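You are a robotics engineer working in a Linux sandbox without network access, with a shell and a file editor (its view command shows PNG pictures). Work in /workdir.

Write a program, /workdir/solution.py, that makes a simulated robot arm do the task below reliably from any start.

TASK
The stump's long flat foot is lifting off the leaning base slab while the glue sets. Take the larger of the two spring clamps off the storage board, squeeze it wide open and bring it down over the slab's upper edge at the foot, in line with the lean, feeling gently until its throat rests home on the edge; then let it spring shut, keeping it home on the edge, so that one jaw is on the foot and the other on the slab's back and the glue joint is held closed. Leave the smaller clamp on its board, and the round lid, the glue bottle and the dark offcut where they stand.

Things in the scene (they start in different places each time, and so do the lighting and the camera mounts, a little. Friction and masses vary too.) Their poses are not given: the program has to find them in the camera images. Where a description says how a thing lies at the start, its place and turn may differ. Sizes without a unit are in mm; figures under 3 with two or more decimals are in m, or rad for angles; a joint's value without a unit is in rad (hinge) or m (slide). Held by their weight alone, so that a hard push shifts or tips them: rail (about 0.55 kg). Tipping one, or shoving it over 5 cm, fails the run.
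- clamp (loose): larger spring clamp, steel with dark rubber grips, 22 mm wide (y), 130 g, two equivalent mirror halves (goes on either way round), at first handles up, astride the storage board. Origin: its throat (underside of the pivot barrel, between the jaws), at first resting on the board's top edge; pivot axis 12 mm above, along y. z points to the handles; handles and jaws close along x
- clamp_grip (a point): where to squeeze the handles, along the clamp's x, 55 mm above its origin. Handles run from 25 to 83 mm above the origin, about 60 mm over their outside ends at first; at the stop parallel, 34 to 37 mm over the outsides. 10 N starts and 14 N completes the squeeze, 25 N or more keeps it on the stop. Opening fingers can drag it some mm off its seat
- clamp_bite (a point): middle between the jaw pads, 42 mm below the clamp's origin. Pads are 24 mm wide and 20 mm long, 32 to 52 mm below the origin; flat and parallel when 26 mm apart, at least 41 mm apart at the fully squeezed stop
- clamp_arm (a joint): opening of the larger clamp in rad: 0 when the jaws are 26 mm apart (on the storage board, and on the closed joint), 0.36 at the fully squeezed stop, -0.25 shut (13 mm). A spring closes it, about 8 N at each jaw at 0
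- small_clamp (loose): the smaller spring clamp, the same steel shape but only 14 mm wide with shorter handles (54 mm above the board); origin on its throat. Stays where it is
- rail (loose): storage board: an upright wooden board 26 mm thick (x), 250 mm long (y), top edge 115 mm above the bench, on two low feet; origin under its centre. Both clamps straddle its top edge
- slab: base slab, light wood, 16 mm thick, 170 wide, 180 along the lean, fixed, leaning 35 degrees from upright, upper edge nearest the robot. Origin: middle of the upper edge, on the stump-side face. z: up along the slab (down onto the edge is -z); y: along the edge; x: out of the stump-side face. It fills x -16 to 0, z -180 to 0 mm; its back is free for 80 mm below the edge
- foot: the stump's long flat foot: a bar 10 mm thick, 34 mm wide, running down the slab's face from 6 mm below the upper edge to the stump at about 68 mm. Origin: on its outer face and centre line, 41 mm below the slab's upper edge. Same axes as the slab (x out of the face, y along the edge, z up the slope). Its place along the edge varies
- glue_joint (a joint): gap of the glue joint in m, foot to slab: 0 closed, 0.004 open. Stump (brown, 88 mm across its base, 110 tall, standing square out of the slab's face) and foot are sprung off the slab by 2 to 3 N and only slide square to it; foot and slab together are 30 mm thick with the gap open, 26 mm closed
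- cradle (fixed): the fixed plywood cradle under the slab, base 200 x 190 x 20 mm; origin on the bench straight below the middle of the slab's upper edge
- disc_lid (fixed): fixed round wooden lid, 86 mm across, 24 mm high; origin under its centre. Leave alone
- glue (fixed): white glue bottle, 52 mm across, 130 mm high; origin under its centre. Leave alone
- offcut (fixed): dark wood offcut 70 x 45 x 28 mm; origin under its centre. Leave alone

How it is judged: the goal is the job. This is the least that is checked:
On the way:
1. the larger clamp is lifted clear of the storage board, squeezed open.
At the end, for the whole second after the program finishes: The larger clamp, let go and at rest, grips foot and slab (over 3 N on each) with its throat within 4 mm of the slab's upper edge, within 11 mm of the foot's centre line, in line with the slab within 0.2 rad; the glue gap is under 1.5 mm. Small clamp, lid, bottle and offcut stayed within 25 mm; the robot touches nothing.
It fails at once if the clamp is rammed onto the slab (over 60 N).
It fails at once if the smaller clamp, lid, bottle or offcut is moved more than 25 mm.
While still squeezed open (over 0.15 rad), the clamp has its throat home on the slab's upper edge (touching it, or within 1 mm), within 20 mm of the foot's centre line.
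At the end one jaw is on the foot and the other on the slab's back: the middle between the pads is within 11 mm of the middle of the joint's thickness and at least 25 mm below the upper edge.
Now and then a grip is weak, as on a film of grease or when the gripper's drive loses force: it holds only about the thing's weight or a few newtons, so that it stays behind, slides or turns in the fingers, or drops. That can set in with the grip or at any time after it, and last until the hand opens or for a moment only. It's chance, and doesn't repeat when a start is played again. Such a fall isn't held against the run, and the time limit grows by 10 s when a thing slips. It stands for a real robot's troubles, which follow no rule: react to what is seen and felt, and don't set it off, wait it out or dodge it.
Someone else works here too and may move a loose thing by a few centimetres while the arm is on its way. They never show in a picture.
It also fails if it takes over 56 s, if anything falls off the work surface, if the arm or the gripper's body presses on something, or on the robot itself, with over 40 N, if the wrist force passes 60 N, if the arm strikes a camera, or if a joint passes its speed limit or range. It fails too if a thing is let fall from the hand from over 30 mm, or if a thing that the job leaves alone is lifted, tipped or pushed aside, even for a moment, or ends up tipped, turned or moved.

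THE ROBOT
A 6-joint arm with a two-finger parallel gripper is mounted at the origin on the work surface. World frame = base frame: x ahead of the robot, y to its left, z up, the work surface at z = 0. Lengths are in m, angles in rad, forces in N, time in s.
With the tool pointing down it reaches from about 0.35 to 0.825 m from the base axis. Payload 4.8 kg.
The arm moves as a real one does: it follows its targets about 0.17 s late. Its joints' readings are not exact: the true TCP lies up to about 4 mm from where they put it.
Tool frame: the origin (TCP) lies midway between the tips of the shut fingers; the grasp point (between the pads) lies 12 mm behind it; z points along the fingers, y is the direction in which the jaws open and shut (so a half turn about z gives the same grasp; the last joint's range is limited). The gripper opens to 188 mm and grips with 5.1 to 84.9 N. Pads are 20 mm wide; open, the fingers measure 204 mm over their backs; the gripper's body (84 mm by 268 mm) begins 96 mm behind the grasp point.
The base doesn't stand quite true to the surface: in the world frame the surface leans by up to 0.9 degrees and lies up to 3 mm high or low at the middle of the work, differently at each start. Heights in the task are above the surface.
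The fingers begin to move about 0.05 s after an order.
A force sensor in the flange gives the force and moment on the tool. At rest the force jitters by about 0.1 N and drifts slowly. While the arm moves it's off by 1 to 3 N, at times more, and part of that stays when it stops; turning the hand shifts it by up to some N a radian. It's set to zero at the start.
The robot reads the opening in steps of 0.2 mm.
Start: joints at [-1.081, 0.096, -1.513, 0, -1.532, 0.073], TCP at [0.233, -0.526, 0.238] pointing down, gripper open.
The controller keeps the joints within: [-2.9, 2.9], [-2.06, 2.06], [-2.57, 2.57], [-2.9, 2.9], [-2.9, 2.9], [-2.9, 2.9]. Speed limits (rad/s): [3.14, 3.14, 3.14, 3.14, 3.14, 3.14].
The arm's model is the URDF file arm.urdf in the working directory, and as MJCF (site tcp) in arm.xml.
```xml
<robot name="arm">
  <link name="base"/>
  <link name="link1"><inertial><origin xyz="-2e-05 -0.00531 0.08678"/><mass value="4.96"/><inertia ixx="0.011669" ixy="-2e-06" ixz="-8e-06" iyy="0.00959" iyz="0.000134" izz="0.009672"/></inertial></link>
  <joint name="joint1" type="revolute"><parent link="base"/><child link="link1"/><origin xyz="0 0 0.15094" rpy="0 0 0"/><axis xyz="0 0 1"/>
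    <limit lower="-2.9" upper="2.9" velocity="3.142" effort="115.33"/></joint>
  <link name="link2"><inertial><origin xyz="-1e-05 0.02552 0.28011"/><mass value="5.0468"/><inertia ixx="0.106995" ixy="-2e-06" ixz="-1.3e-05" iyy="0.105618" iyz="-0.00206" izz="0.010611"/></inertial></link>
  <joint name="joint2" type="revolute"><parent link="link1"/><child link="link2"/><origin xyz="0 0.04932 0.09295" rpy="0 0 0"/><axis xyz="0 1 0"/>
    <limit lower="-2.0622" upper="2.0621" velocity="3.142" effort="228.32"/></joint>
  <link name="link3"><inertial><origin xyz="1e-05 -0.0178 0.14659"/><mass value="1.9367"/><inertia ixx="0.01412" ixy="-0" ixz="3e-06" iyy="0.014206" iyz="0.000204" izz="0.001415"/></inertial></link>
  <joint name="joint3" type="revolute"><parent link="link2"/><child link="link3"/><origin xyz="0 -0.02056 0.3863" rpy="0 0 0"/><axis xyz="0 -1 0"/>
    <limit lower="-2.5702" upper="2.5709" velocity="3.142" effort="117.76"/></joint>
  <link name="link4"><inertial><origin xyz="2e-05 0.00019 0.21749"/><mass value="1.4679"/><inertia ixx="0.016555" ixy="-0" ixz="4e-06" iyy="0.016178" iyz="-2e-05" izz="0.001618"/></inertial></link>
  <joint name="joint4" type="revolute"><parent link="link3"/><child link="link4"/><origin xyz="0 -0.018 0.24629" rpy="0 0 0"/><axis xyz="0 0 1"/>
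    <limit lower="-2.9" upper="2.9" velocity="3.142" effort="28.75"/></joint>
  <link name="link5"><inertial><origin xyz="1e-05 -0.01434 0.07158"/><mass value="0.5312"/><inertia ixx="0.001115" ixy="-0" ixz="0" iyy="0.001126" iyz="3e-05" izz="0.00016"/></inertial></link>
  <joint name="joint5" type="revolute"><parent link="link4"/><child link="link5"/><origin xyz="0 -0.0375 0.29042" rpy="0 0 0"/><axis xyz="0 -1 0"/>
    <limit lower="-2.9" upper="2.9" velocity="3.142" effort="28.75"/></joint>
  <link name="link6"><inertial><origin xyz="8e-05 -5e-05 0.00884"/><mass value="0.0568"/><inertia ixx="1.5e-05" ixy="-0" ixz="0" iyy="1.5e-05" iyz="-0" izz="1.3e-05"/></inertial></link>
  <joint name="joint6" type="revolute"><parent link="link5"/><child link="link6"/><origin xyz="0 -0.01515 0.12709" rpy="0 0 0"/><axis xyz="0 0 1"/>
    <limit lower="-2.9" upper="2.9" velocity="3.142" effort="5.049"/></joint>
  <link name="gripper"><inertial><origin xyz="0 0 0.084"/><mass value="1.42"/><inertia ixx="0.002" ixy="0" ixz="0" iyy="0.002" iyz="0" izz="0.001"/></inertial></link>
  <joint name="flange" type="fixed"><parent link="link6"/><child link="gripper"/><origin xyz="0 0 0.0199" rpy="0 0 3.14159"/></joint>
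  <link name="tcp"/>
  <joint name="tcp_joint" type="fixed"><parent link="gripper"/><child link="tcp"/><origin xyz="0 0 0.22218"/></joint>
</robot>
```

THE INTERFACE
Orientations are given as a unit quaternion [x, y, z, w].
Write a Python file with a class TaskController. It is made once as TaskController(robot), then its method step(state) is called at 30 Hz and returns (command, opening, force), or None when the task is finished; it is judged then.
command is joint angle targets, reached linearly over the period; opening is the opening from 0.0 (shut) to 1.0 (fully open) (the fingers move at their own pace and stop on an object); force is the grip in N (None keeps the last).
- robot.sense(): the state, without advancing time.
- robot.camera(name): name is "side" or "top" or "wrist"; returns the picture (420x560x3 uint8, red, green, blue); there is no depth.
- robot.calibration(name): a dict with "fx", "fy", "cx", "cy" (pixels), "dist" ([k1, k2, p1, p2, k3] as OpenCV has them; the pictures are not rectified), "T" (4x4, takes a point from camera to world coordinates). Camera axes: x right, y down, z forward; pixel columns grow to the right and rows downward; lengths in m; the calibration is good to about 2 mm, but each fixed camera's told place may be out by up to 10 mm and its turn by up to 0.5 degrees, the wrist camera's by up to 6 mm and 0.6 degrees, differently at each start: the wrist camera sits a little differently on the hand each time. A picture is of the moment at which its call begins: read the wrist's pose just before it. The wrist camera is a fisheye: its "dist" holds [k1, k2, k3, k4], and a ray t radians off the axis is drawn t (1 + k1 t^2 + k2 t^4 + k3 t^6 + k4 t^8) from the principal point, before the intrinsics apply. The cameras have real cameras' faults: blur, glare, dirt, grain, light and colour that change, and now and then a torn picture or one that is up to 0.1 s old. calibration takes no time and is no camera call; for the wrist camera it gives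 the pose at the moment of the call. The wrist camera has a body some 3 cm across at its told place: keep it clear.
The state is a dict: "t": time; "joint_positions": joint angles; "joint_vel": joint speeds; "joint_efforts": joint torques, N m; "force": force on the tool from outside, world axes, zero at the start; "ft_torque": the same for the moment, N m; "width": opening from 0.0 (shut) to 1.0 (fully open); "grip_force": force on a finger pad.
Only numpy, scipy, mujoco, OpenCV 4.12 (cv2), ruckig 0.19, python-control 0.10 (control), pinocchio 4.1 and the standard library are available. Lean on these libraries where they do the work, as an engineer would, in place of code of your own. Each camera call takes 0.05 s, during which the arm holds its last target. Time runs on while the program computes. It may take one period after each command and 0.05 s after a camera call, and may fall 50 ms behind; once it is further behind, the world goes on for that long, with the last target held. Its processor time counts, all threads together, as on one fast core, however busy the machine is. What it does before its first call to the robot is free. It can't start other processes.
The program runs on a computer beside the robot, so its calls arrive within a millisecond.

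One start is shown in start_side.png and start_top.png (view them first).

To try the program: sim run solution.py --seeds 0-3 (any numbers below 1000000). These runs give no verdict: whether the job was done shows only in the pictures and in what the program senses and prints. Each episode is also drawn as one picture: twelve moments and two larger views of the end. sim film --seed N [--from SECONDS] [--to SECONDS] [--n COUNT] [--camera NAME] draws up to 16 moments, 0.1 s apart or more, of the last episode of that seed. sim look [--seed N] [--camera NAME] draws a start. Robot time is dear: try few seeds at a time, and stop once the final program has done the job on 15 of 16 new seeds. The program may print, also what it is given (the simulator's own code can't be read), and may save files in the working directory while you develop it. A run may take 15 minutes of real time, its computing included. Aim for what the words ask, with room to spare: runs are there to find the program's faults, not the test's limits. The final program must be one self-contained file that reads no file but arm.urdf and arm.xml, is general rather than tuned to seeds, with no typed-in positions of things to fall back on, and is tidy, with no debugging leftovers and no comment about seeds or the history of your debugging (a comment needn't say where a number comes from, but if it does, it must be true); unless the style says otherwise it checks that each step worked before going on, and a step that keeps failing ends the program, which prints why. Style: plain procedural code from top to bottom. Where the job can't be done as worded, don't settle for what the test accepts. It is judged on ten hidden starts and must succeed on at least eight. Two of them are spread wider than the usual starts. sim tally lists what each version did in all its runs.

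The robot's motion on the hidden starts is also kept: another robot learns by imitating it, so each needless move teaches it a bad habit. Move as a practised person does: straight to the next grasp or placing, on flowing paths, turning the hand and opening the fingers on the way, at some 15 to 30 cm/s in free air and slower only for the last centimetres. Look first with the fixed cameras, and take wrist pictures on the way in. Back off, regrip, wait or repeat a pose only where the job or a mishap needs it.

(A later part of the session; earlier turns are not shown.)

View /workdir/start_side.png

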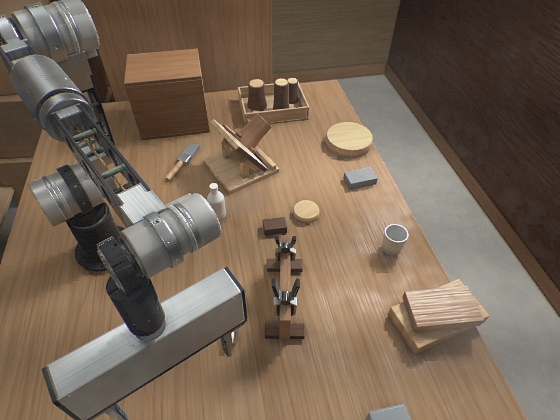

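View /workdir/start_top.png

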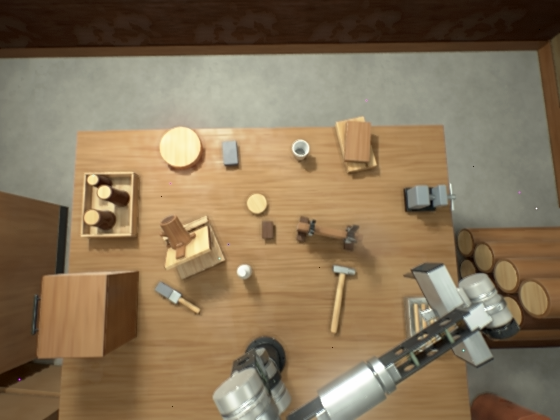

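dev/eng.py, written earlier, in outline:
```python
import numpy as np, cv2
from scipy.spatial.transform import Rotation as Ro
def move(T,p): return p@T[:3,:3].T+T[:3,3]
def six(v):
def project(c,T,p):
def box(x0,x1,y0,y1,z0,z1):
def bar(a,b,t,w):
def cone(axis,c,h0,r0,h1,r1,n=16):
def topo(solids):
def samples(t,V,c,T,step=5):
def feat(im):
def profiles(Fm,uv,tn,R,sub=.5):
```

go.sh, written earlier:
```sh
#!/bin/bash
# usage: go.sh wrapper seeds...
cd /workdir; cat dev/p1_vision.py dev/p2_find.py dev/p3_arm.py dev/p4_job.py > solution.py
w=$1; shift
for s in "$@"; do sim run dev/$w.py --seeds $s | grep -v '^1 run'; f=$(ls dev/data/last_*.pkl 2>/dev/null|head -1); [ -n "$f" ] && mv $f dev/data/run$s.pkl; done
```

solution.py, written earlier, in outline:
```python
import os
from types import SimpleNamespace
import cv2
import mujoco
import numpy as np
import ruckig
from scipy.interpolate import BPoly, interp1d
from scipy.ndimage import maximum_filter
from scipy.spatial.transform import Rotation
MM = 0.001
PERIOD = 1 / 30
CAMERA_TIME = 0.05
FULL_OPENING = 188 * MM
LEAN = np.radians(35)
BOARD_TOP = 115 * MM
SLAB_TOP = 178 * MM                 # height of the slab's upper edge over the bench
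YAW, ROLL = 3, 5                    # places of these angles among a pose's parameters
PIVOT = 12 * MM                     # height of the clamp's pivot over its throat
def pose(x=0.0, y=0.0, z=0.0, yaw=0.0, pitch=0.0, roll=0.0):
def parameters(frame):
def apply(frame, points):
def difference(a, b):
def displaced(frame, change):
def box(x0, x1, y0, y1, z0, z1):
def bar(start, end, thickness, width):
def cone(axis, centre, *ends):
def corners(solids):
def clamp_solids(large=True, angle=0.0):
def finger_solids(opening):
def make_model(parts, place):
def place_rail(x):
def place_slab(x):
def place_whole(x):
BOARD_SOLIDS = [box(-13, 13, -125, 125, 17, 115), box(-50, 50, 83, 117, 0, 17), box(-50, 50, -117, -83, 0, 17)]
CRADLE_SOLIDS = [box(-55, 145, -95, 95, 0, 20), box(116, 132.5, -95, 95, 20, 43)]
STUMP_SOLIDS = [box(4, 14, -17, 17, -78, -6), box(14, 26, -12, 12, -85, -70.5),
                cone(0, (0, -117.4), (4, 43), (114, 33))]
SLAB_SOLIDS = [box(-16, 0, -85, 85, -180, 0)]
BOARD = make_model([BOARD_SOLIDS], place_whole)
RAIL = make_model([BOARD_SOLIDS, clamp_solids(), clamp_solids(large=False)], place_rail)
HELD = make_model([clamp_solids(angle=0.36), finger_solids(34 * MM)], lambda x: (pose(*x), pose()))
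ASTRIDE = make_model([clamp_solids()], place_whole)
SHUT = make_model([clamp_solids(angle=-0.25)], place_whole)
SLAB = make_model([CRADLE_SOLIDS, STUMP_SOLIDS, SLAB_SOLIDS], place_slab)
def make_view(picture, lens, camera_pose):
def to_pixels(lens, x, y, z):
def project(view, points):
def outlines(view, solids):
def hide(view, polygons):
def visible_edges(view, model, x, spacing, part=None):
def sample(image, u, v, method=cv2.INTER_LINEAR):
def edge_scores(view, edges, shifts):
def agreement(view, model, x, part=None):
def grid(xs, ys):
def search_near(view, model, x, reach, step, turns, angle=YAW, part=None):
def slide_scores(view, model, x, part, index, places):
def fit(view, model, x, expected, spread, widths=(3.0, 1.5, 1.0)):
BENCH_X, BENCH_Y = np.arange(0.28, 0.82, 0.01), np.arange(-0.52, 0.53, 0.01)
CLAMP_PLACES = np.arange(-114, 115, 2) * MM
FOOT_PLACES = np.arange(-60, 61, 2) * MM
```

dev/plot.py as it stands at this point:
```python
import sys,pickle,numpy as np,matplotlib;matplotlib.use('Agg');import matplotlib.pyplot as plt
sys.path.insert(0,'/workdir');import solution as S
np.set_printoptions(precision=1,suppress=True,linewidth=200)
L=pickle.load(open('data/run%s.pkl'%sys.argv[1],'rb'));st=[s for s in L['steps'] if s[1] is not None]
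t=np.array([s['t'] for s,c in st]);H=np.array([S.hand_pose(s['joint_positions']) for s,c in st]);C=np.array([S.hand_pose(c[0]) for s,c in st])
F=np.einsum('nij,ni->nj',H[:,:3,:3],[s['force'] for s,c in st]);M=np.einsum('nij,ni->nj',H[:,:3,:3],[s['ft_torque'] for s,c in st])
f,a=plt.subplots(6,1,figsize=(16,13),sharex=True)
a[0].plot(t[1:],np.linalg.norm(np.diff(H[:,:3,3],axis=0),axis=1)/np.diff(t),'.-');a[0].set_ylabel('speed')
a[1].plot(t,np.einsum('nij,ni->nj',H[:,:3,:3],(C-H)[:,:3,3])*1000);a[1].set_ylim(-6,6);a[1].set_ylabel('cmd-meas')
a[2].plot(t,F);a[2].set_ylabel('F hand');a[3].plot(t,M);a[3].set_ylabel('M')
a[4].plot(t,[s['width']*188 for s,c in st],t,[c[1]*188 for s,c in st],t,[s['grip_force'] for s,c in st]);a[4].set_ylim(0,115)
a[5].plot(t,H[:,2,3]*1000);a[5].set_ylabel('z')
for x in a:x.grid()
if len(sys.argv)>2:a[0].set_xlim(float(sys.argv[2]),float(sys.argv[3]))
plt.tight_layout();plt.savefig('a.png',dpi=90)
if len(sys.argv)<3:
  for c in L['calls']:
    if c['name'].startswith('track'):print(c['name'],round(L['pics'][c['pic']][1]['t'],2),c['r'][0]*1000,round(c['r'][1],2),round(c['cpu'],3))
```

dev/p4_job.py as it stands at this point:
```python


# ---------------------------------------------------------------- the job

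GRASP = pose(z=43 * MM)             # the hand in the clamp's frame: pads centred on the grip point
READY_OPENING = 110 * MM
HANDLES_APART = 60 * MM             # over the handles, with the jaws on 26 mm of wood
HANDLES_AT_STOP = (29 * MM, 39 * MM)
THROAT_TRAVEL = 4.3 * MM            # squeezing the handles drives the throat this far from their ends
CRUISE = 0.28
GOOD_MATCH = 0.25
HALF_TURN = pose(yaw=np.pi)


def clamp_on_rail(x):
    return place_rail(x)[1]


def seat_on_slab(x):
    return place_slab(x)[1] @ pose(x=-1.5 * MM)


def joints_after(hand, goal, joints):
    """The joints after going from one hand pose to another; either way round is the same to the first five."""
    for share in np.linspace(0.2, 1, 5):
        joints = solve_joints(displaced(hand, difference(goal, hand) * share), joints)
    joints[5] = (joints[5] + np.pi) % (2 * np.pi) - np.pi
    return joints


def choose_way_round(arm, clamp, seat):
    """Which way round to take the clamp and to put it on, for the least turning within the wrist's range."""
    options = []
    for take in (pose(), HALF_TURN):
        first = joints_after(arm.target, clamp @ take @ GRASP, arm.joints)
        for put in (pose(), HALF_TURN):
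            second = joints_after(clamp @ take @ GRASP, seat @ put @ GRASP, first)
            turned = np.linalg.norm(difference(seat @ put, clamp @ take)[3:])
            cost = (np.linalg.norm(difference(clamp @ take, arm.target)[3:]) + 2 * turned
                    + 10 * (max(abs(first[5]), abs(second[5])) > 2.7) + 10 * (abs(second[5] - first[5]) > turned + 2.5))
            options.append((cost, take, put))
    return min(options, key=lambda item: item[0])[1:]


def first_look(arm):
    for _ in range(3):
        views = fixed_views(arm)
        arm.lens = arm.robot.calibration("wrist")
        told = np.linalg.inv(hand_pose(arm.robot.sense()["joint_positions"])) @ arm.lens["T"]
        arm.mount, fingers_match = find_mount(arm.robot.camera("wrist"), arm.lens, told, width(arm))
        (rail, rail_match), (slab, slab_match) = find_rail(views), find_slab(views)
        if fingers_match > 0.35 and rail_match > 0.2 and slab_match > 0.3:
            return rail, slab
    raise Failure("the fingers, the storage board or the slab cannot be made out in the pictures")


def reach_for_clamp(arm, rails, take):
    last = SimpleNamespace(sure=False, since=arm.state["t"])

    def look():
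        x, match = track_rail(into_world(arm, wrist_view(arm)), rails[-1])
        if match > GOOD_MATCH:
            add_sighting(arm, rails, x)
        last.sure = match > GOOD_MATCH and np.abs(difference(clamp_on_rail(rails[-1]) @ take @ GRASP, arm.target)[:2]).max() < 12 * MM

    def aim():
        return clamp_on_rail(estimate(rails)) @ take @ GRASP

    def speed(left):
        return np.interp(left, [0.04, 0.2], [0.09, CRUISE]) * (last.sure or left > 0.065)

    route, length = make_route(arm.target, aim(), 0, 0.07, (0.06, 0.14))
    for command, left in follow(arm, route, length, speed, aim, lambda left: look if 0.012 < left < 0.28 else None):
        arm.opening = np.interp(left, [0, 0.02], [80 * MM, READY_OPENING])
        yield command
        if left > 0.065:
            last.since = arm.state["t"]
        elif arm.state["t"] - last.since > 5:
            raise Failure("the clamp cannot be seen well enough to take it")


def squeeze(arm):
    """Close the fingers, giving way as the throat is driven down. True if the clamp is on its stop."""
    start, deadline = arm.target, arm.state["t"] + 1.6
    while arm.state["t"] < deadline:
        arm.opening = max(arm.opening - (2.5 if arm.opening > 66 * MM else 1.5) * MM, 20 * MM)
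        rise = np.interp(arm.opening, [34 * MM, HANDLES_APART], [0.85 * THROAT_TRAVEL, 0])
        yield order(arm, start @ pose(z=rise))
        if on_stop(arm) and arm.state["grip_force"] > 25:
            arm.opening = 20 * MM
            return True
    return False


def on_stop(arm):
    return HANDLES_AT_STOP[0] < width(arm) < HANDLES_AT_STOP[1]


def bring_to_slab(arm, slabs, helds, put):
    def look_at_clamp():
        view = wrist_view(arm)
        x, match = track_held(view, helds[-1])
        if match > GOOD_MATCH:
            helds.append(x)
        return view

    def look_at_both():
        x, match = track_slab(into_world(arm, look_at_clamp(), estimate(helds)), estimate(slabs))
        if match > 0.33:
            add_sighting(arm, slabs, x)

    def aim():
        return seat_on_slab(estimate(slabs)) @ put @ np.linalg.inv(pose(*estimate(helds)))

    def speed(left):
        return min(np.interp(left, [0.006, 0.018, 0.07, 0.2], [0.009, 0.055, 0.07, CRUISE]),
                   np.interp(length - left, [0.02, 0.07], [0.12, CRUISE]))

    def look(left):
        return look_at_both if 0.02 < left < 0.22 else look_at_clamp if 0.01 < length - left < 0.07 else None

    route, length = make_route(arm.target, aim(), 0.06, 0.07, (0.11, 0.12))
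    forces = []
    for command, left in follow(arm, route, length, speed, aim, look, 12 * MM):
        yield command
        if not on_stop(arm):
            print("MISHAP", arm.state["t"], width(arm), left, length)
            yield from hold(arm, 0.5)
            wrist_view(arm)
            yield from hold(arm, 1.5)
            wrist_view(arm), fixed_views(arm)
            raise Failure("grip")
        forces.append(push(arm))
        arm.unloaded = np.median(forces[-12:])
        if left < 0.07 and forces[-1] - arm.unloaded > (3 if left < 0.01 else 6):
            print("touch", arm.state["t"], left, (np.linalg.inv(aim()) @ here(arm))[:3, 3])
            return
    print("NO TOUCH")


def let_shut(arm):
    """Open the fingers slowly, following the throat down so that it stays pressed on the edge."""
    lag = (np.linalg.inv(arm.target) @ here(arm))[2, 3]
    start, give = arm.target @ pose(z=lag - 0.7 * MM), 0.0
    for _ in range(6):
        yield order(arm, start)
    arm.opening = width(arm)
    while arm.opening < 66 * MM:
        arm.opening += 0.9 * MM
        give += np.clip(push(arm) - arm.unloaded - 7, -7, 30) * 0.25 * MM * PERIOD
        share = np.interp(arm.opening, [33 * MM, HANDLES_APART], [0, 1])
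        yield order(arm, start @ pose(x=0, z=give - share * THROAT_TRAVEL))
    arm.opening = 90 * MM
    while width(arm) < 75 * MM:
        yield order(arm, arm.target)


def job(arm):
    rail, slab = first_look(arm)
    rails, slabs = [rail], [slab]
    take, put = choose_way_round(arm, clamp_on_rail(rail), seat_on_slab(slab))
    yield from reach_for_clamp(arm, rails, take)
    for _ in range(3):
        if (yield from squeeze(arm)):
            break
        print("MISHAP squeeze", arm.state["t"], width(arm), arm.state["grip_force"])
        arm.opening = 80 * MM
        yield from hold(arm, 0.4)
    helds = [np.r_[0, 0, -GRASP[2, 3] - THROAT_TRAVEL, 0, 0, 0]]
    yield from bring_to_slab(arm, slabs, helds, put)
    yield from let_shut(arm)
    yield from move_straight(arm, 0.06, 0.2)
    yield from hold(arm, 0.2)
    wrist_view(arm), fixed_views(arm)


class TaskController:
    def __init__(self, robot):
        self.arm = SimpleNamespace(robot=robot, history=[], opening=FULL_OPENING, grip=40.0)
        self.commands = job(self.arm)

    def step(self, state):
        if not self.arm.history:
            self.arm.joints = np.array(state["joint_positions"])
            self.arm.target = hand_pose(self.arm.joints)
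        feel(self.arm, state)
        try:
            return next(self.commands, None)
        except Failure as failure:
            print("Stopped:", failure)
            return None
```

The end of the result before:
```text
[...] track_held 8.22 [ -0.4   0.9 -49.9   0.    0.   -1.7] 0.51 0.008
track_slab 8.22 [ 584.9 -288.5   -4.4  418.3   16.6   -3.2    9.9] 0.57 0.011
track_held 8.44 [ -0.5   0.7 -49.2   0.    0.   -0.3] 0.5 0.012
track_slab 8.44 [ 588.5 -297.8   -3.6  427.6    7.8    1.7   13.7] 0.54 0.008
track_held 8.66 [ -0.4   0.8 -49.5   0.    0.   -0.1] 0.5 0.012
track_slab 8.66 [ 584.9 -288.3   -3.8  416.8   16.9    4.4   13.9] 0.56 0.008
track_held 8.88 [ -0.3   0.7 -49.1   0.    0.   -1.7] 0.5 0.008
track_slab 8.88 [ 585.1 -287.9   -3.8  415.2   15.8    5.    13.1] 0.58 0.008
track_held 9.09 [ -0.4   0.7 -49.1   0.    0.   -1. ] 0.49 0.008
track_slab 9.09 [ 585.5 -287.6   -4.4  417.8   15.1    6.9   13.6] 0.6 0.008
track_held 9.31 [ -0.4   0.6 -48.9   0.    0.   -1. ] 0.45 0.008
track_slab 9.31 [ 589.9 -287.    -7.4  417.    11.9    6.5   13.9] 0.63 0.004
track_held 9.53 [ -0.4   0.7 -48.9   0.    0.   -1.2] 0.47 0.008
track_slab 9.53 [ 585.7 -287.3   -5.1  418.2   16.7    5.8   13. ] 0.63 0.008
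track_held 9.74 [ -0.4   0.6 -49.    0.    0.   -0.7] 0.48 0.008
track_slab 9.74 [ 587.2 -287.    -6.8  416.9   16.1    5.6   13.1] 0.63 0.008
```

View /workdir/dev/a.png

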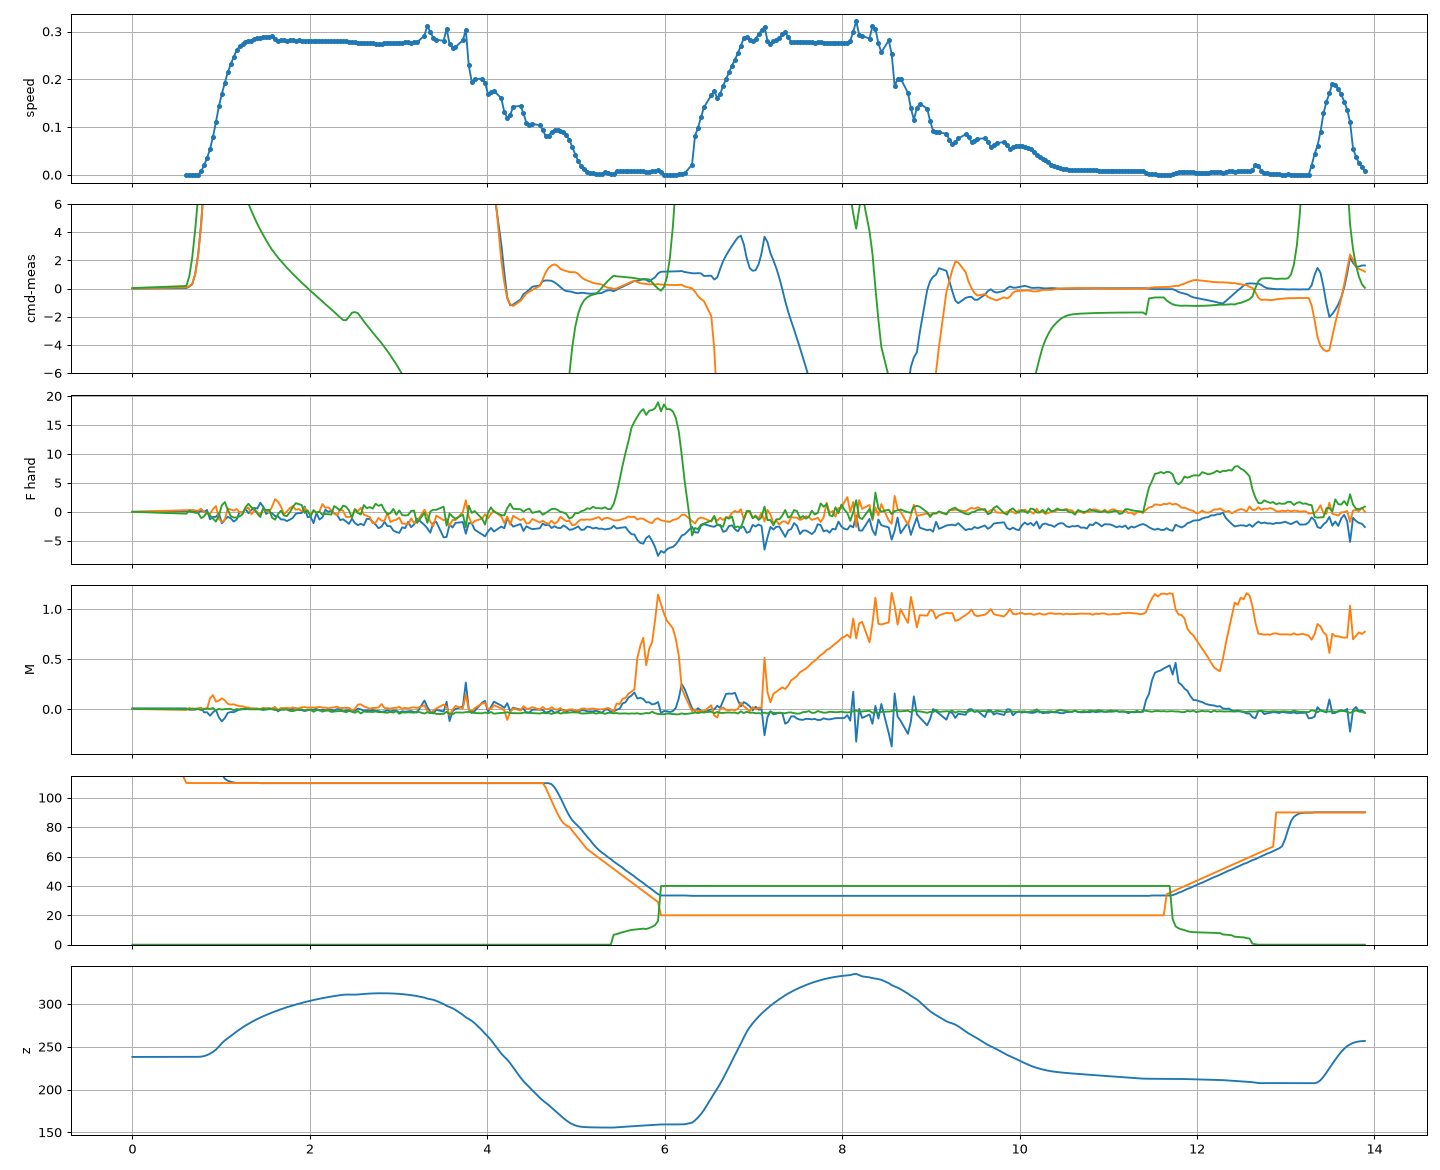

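```bash
cd /workdir/dev; export OMP_NUM_THREADS=1 OPENBLAS_NUM_THREADS=1; cat > end.py <<'E'
import sys,pickle,numpy as np,cv2
sys.path.insert(0,'/workdir');import solution as S
from eng import draw
np.set_printoptions(precision=1,suppress=True,linewidth=200)
def place(x):
    c,f,s=S.place_slab(x[:7]);return c,f@S.pose(x=x[13]),s,f@S.pose(*x[7:13])
M=S.make_model([S.CRADLE_SOLIDS,S.STUMP_SOLIDS,S.SLAB_SOLIDS,S.clamp_solids()],place)
out=[]
for a in sys.argv[1:]:
    L=pickle.load(open('data/run%s.pkl'%a,'rb'))
    n,st,c,im=[p for p in L['pics'] if p[0]=='wrist'][-1]
    mount=[k for k in L['calls'] if k['name']=='find_mount'][-1]['r'][0]
    sl=[k['r'][0] for k in L['calls'] if k['name']=='track_slab'];hd=[k['r'][0] for k in L['calls'] if k['name']=='track_held']
    v=S.make_view(im,c,mount);S.hide(v,[S.BODY_OUTLINE]+S.outlines(v,S.finger_solids(st['width']*.188)));v.pose=S.hand_pose(st['joint_positions'])@mount
    if not sl: out.append(draw(im,[],[],(240,130,400,270),3));continue
    x=np.r_[np.median(sl[-3:],0),-.003,0,0,0,0,0,-.004]
    x=S.fit(v,M,x,x,[.005,.005,.005,.02,.01,.01,.002,.004,.006,.006,.05,.05,.05,.003],(3,2,1.5,1,1))
    print(a,'clamp in foot frame',x[7:13]*1000,'gap %.1f'%(x[13]*1000+4),'match %.2f'%S.agreement(v,M,x,3),'held',np.median(hd[-3:],0)*1000)
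    e=S.visible_edges(v,M,x,9);o=draw(im,e.pixel,e.along,(240,130,400,270),3,min(2,150/im[130:270,240:400].mean()));cv2.putText(o,a,(4,20),0,.7,(0,255,255),2);out.append(o)
while len(out)%4:out.append(out[0]*0)
cv2.imwrite('b.png',np.vstack([np.hstack(out[i:i+4]) for i in range(0,len(out),4)]))
E
sed -i 's/\[34 \* MM, HANDLES_APART\], \[0.85 \* THROAT_TRAVEL, 0\]/[38 * MM, HANDLES_APART + 3 * MM], [THROAT_TRAVEL, 0]/; s/THROAT_TRAVEL = 4.3/THROAT_TRAVEL = 4.5/' p4_job.py; ./go.sh wrap 5 6 7 8 9 10 11 12 | grep -v -e drawn -e printed; python3 end.py 1 2 3 4 5 6 7 8 9 10 11 12
```

View /workdir/dev/b.png

```text
seed 5: ran (15.32 s, 0.62 s of it while the program computed)
  peaks (forces smoothed over 0.04 s; joint_speed as a share of its limit): {'wrist_N': 13.87, 'joint_speed': 0.38}
    touch 11.4 -0.0017129101596886631 [ 0.     -0.     -0.0004]
seed 6: ran (13.77 s, 0.82 s of it while the program computed)
  peaks (forces smoothed over 0.04 s; joint_speed as a share of its limit): {'wrist_N': 12.61, 'joint_speed': 0.52}
    touch 9.85 0.0015774912174839617 [0.0001 0.     0.003 ]
seed 7: ran (14.72 s, 0.38 s of it while the program computed)
  peaks (forces smoothed over 0.04 s; joint_speed as a share of its limit): {'wrist_N': 15.41, 'joint_speed': 0.45}
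    touch 10.8 -0.0007464869804230112 [ 0.     -0.0001  0.0006]
seed 8: ran (13.92 s, 0.49 s of it while the program computed)
  peaks (forces smoothed over 0.04 s; joint_speed as a share of its limit): {'wrist_N': 12.59, 'joint_speed': 0.47}
    touch 10.0083 -0.003706717855448627 [-0.0004 -0.0004 -0.0032]
seed 9: ran (15.47 s, 0.77 s of it while the program computed)
  peaks (forces smoothed over 0.04 s; joint_speed as a share of its limit): {'wrist_N': 15.27, 'joint_speed': 0.3}
    touch 11.55 -0.002566362373366493 [ 0.0001 -0.     -0.0011]
seed 10: ran (13.97 s, 0.39 s of it while the program computed)
  peaks (forces smoothed over 0.04 s; joint_speed as a share of its limit): {'wrist_N': 14.92, 'joint_speed': 0.56}
    touch 10.0583 -0.004716197032714198 [ 0.0001  0.     -0.0033]
seed 11: ran (13.92 s, 0.49 s of it while the program computed)
  peaks (forces smoothed over 0.04 s; joint_speed as a share of its limit): {'wrist_N': 14.87, 'joint_speed': 0.5}
    touch 10.0083 -0.004089210604179994 [-0.     -0.0001 -0.0027]
seed 12: ran (15.36 s, 0.41 s of it while the program computed)
  peaks (forces smoothed over 0.04 s; joint_speed as a share of its limit): {'wrist_N': 17.21, 'joint_speed': 0.44}
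    touch 11.4417 -0.004095540346393034 [-0.     -0.0001 -0.0025]
1 clamp in foot frame [-3.  -0.1  0.3  2.2  8.5  0.9] gap 0.4 match 0.46 held [ -0.4   0.6 -48.9   0.    0.   -1. ]
2 clamp in foot frame [-2.8  0.2 -0.5  3.4  9.2  0. ] gap -0.2 match 0.47 held [  0.6  -0.7 -48.4   0.    0.  -10.4]
3 clamp in foot frame [-3.   0.8  0.4  8.6 10.6 -1.9] gap 0.4 match 0.53 held [ -0.1   1.3 -51.8   0.    0.    9.3]
4 clamp in foot frame [-2.5  0.3 -0.7  7.7 -2.9 -6. ] gap 0.4 match 0.45 held [  0.1   0.4 -48.6   0.    0.   -5.3]
5 clamp in foot frame [-2.8  1.3 -0.3  7.6  4.8  0.6] gap -0.1 match 0.48 held [ -0.    1.4 -45.8   0.    0.   14.8]
6 clamp in foot frame [-2.5 -0.1  2.5  2.  -0.1 -4.8] gap 0.1 match 0.42 held [  0.1   0.3 -47.    0.    0.   -2.6]
7 clamp in foot frame [-3.   0.7  1.3  7.   7.8  0.8] gap 0.3 match 0.47 held [ -0.2   1.1 -47.1   0.    0.   15.9]
8 clamp in foot frame [-2.7 -1.3  1.3 -0.6 11.3 -7.4] gap 0.1 match 0.51 held [ -0.    0.2 -48.3   0.    0.    4.8]
9 clamp in foot frame [-3.7 -1.1  1.2  4.5  3.1  7.2] gap 0.3 match 0.38 held [ -0.3   0.2 -48.5   0.    0.   -3.9]
10 clamp in foot frame [-2.7 -0.4 -1.3  5.1 15.1  1.9] gap 0.6 match 0.47 held [ -0.4   0.5 -50.8   0.    0.   -2.8]
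11 clamp in foot frame [-2.9  0.3 -0.1  1.1 11.5  0.1] gap 0.6 match 0.45 held [  0.   -0.3 -51.3   0.    0.  -13.3]
12 clamp in foot frame [-3.5 -0.5  1.  -0.3 13.7  4.9] gap -0.1 match 0.49 held [ -0.4   0.9 -49.1   0.    0.   -2. ]
```

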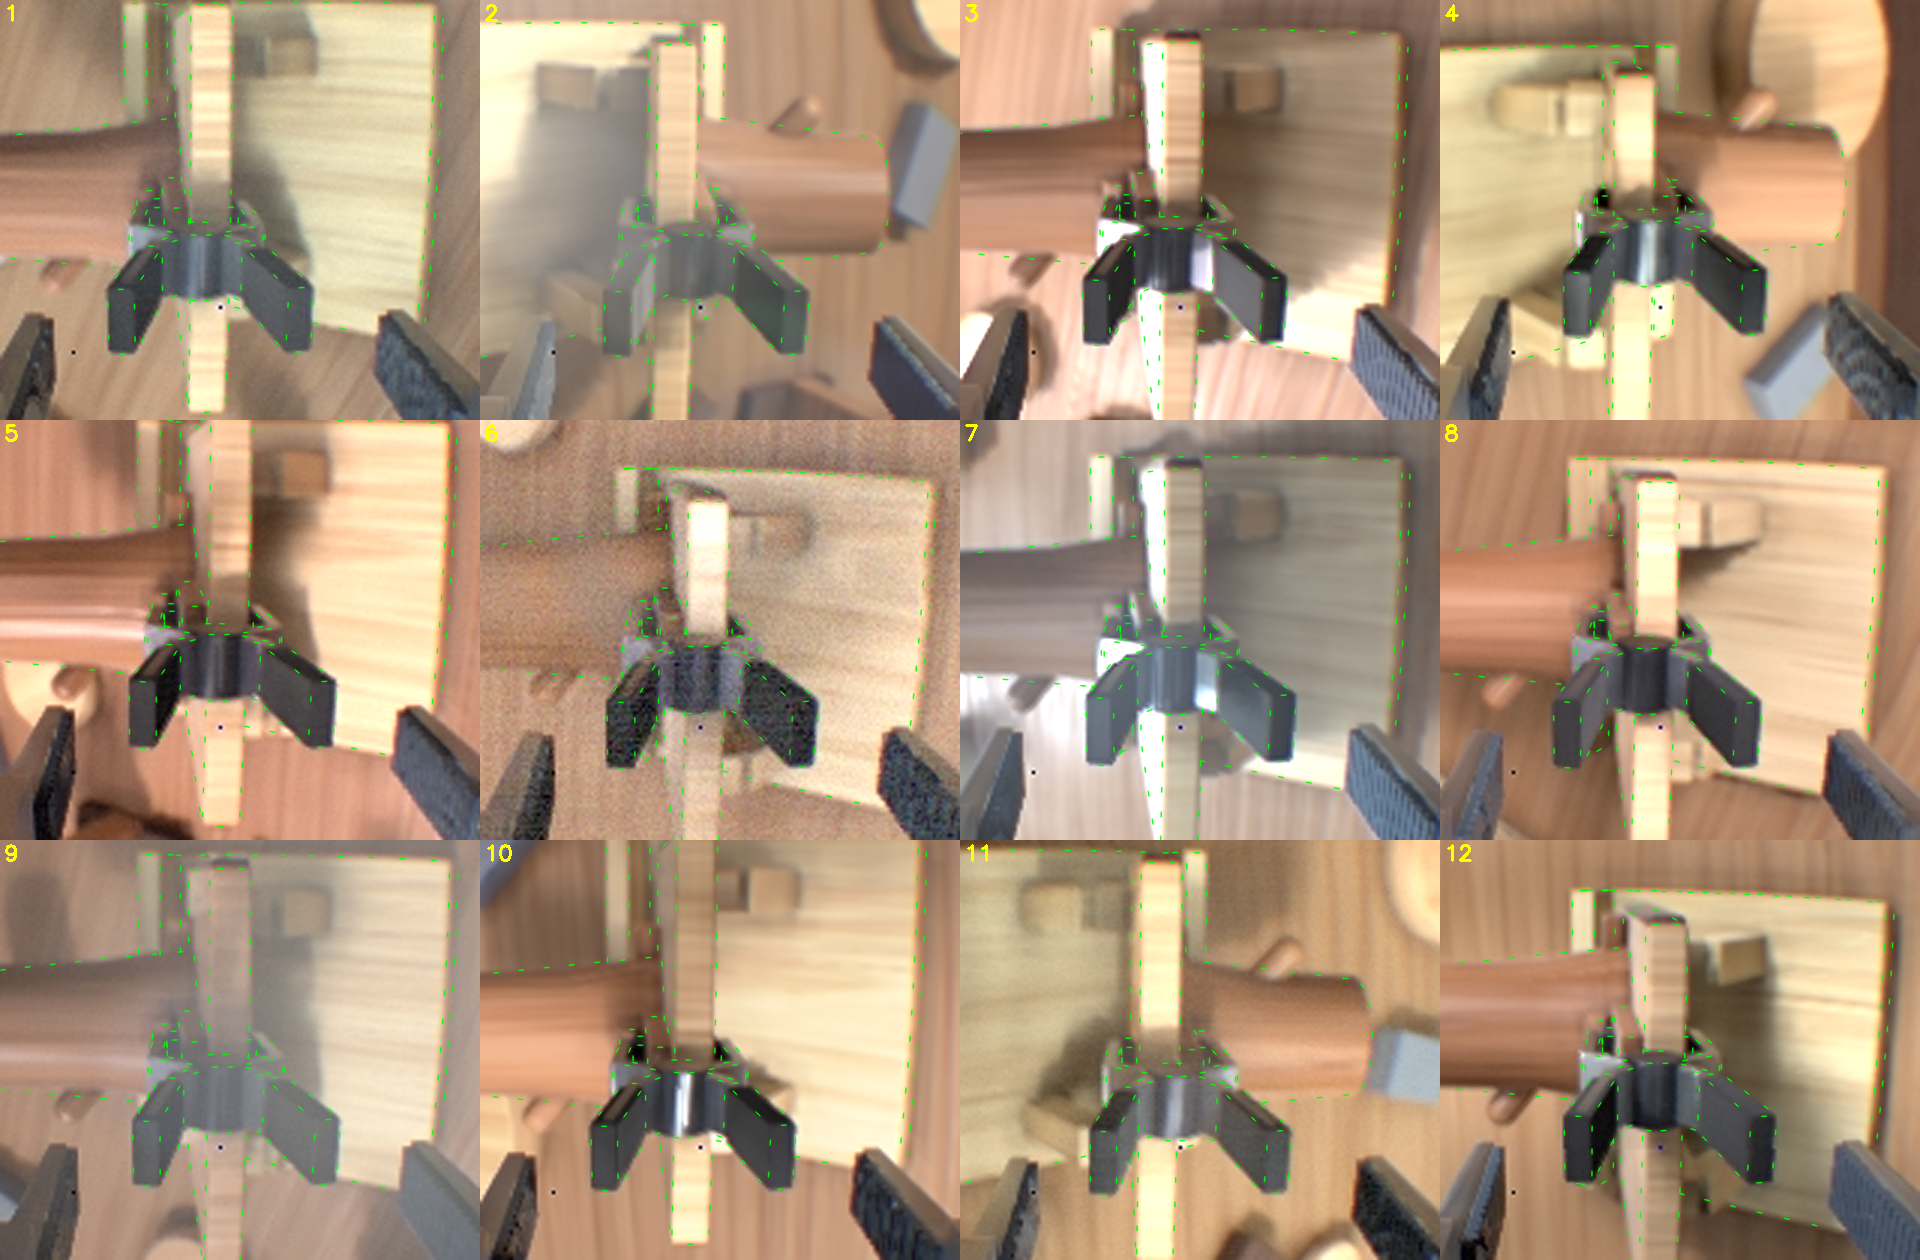

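```bash
cd /workdir/dev; export OMP_NUM_THREADS=1 OPENBLAS_NUM_THREADS=1; cat > summ.py <<'E'
import sys,pickle,numpy as np
sys.path.insert(0,'/workdir');import solution as S
np.set_printoptions(precision=1,suppress=True,linewidth=220)
for a in sys.argv[1:]:
    L=pickle.load(open('data/run%s.pkl'%a,'rb'));C=lambda n:[k for k in L['calls'] if k['name']==n]
    r0=C('find_rail')[-1]['r'];r=C('track_rail');s0=C('find_slab')[-1]['r'];s=C('track_slab');h=C('track_held')
    f=lambda l:' '.join('%d'%(k['r'][1]*100) for k in l)
    print(a,'first %.2f %.2f %.2f'%(r0[1],s0[1],C('find_mount')[-1]['r'][1]),'rail d',(r[-1]['r'][0]-r0[0])[[0,1,2,3,6,7]]*1000,'|',f(r),'| slab',f(s),'| held',f(h))
    if s:print('     slab d',(s[-1]['r'][0]-s0[0])*1000,'held z',np.array([k['r'][0][2] for k in h])*1000)
E
python3 summ.py 1 2 3 4 5 6 7 8 9 10 11 12; python3 plot.py 9 | grep rail
```

View /workdir/dev/a.png

```text
1 first 0.37 0.57 0.68 rail d [ 0.4  0.1 -4.6  5.2  2.6 -0.7] | 33 31 45 47 49 48 51 | slab 57 53 56 57 60 63 62 63 | held 51 51 51 50 49 49 48 45 46 48
     slab d [ 3.8 -0.3 -6.8  3.8 16.1  5.6  1.1] held z [-50.3 -50.2 -49.9 -49.2 -49.5 -49.1 -49.1 -48.9 -48.9 -49. ]
2 first 0.49 0.53 0.61 rail d [-10.2  -2.6  -4.9   6.8  -0.5  -1.1] | 32 53 43 42 39 43 42 44 | slab 53 50 61 66 65 59 57 59 | held 47 45 45 45 45 46 46 42 43 43
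     slab d [-9.5 -6.8 -1.6  3.2  4.9  7.6  0.7] held z [-47.9 -47.3 -48.9 -49.2 -48.5 -48.5 -48.8 -48.6 -48.4 -48.3]
3 first 0.30 0.56 0.65 rail d [-2.6  5.8 -6.  -3.3  4.3  2.4] | 16 41 43 44 43 47 47 45 | slab 56 58 60 62 64 66 64 62 | held 53 52 59 56 55 55 54 53 53 52
     slab d [ -0.8   8.6  -8.4 -17.6 -12.2   0.    1.6] held z [-53.6 -53.  -52.3 -51.5 -51.4 -52.2 -51.6 -51.8 -51.7 -51.9]
4 first 0.38 0.56 0.64 rail d [ 1.8 -0.5 -0.4 -0.5 -0.8  0.1] | 29 49 40 42 33 49 49 47 | slab 57 62 54 52 55 52 54 54 | held 54 53 53 49 54 52 53 53 53 52
     slab d [ 1.2 -1.2 -1.3  2.   8.4 -9.  -0.3] held z [-47.9 -48.3 -48.8 -48.9 -48.3 -49.1 -48.9 -48.6 -48.6 -48.5]
5 first 0.41 0.58 0.60 rail d [-1.  -1.6 -4.1 -1.8 -3.4 -1.8] | 23 29 39 35 38 43 49 49 | slab 53 55 56 58 59 64 65 64 | held 46 45 52 55 53 49 53 54 51 50
     slab d [ 1.5  0.  -8.1 -5.3  7.5 10.6  2.4] held z [-46.8 -47.2 -47.  -46.6 -45.9 -45.7 -45.7 -45.7 -45.9 -45.8]
6 first 0.37 0.56 0.59 rail d [ -4.1  -2.9  -1.3   4.    0.1 -84.3] | 34 30 31 29 33 36 37 37 32 | slab 48 46 55 50 51 53 55 51 | held 43 41 42 44 46 45 48 46 46 45
     slab d [ 0.3 -5.  -3.2 -4.2  6.5  1.3  2. ] held z [-47.8 -47.1 -48.5 -48.8 -47.8 -47.2 -47.3 -47.  -47.2 -46.7]
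7 first 0.44 0.62 0.63 rail d [ 2.4 -2.8 -0.4 -4.1 -1.1 -0.9] | 13 43 45 36 37 38 46 43 | slab 60 59 65 64 68 66 65 65 | held 51 50 48 50 49 49 49 47 47 46
     slab d [  2.8   1.6  -8.8 -12.2   3.2  10.8   3.5] held z [-48.6 -48.6 -47.5 -46.6 -47.1 -46.9 -47.5 -47.  -47.3 -47.1]
8 first 0.40 0.59 0.69 rail d [-2.   8.8 -3.2  2.2  1.2  1.1] | 11 50 34 41 40 44 44 48 | slab 67 69 64 65 66 67 67 65 | held 52 52 49 49 53 53 53 53 53 52
     slab d [ 0.3  8.9 -5.9  0.6  9.9 -2.5  1.8] held z [-47.6 -47.4 -47.8 -48.4 -48.3 -48.5 -48.5 -48.6 -48.3 -48.2]
9 first 0.33 0.53 0.60 rail d [ -1.6  -6.1  -5.7   5.    2.  -57.4] | 21 36 30 28 40 22 42 36 34 44 | slab 49 51 45 53 55 55 55 55 | held 43 44 49 47 44 44 44 44 40 39
     slab d [-0.9 -4.3 -5.4 -3.8 17.7  1.5  1.7] held z [-48.4 -48.8 -48.3 -47.8 -47.7 -48.  -47.6 -48.7 -48.5 -48.5]
10 first 0.44 0.63 0.71 rail d [ -0.9  -8.8  -3.    7.1   2.3 -53.7] | 48 44 45 41 46 49 51 | slab 63 65 61 60 60 60 59 62 | held 55 55 51 50 51 50 51 50 51 49
     slab d [  1.5 -13.8  -1.5  -6.   11.4   0.1   2.6] held z [-50.  -50.1 -51.7 -51.  -53.1 -51.1 -50.1 -51.3 -50.8 -50.5]
11 first 0.40 0.56 0.74 rail d [ 2.9 -2.7 -5.5 -6.4 -0.1  1.6] | 32 48 41 38 39 44 41 46 | slab 56 53 59 54 56 55 56 58 | held 55 52 47 51 52 52 53 53 52 52
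     slab d [ 6.7 -1.8 -7.2 -4.3 -7.1 -3.3 -0.5] held z [-51.2 -51.7 -51.1 -50.7 -51.2 -51.3 -51.6 -51.3 -51.3 -51.3]
12 first 0.37 0.57 0.68 rail d [  3.8  -7.6  -3.7  -4.3   2.6 -14.5] | 37 41 39 43 39 49 45 | slab 55 57 61 64 66 65 67 67 | held 54 54 60 60 57 56 57 57 58 57
     slab d [ 3.7 -4.3 -3.5 -7.2  0.6 -2.9  0.5] held z [-47.2 -47.1 -48.7 -49.3 -49.3 -49.5 -49.2 -49.3 -49.1 -49.1]
track_rail 3.09 [474.5 261.8  -1.1 576.3   6.    0.  -68.5  74. ] 0.21 0.09
track_rail 3.33 [470.2 251.7  -1.7 590.2   8.5  -0.7 -68.5  74. ] 0.36 0.016
track_rail 3.54 [469.8 252.   -3.6 596.1   9.8  -1.9 -67.9  76.2] 0.31 0.106
track_rail 3.77 [470.  253.1  -4.8 591.3  12.   -2.  -68.1  83. ] 0.29 0.125
track_rail 4.0 [470.1 253.4  -6.9 592.5  15.3  -2.4 -67.4 -27.6] 0.41 0.024
track_rail 4.22 [471.2 253.7  -6.1 576.1  11.7  -3.7 -67.7  21.3] 0.23 0.174
track_rail 4.45 [469.9 252.2  -6.5 591.2  13.4  -2.1 -67.4  20.6] 0.42 0.024
track_rail 4.67 [469.6 252.8  -4.7 592.4  13.8  -1.9 -67.6  18.6] 0.36 0.028
track_rail 4.88 [469.5 252.8  -4.6 593.2  14.2  -2.  -67.7  17.6] 0.35 0.027
track_rail 5.1 [469.6 252.8  -5.7 591.8  13.6  -3.4 -67.5  15.9] 0.44 0.028
```

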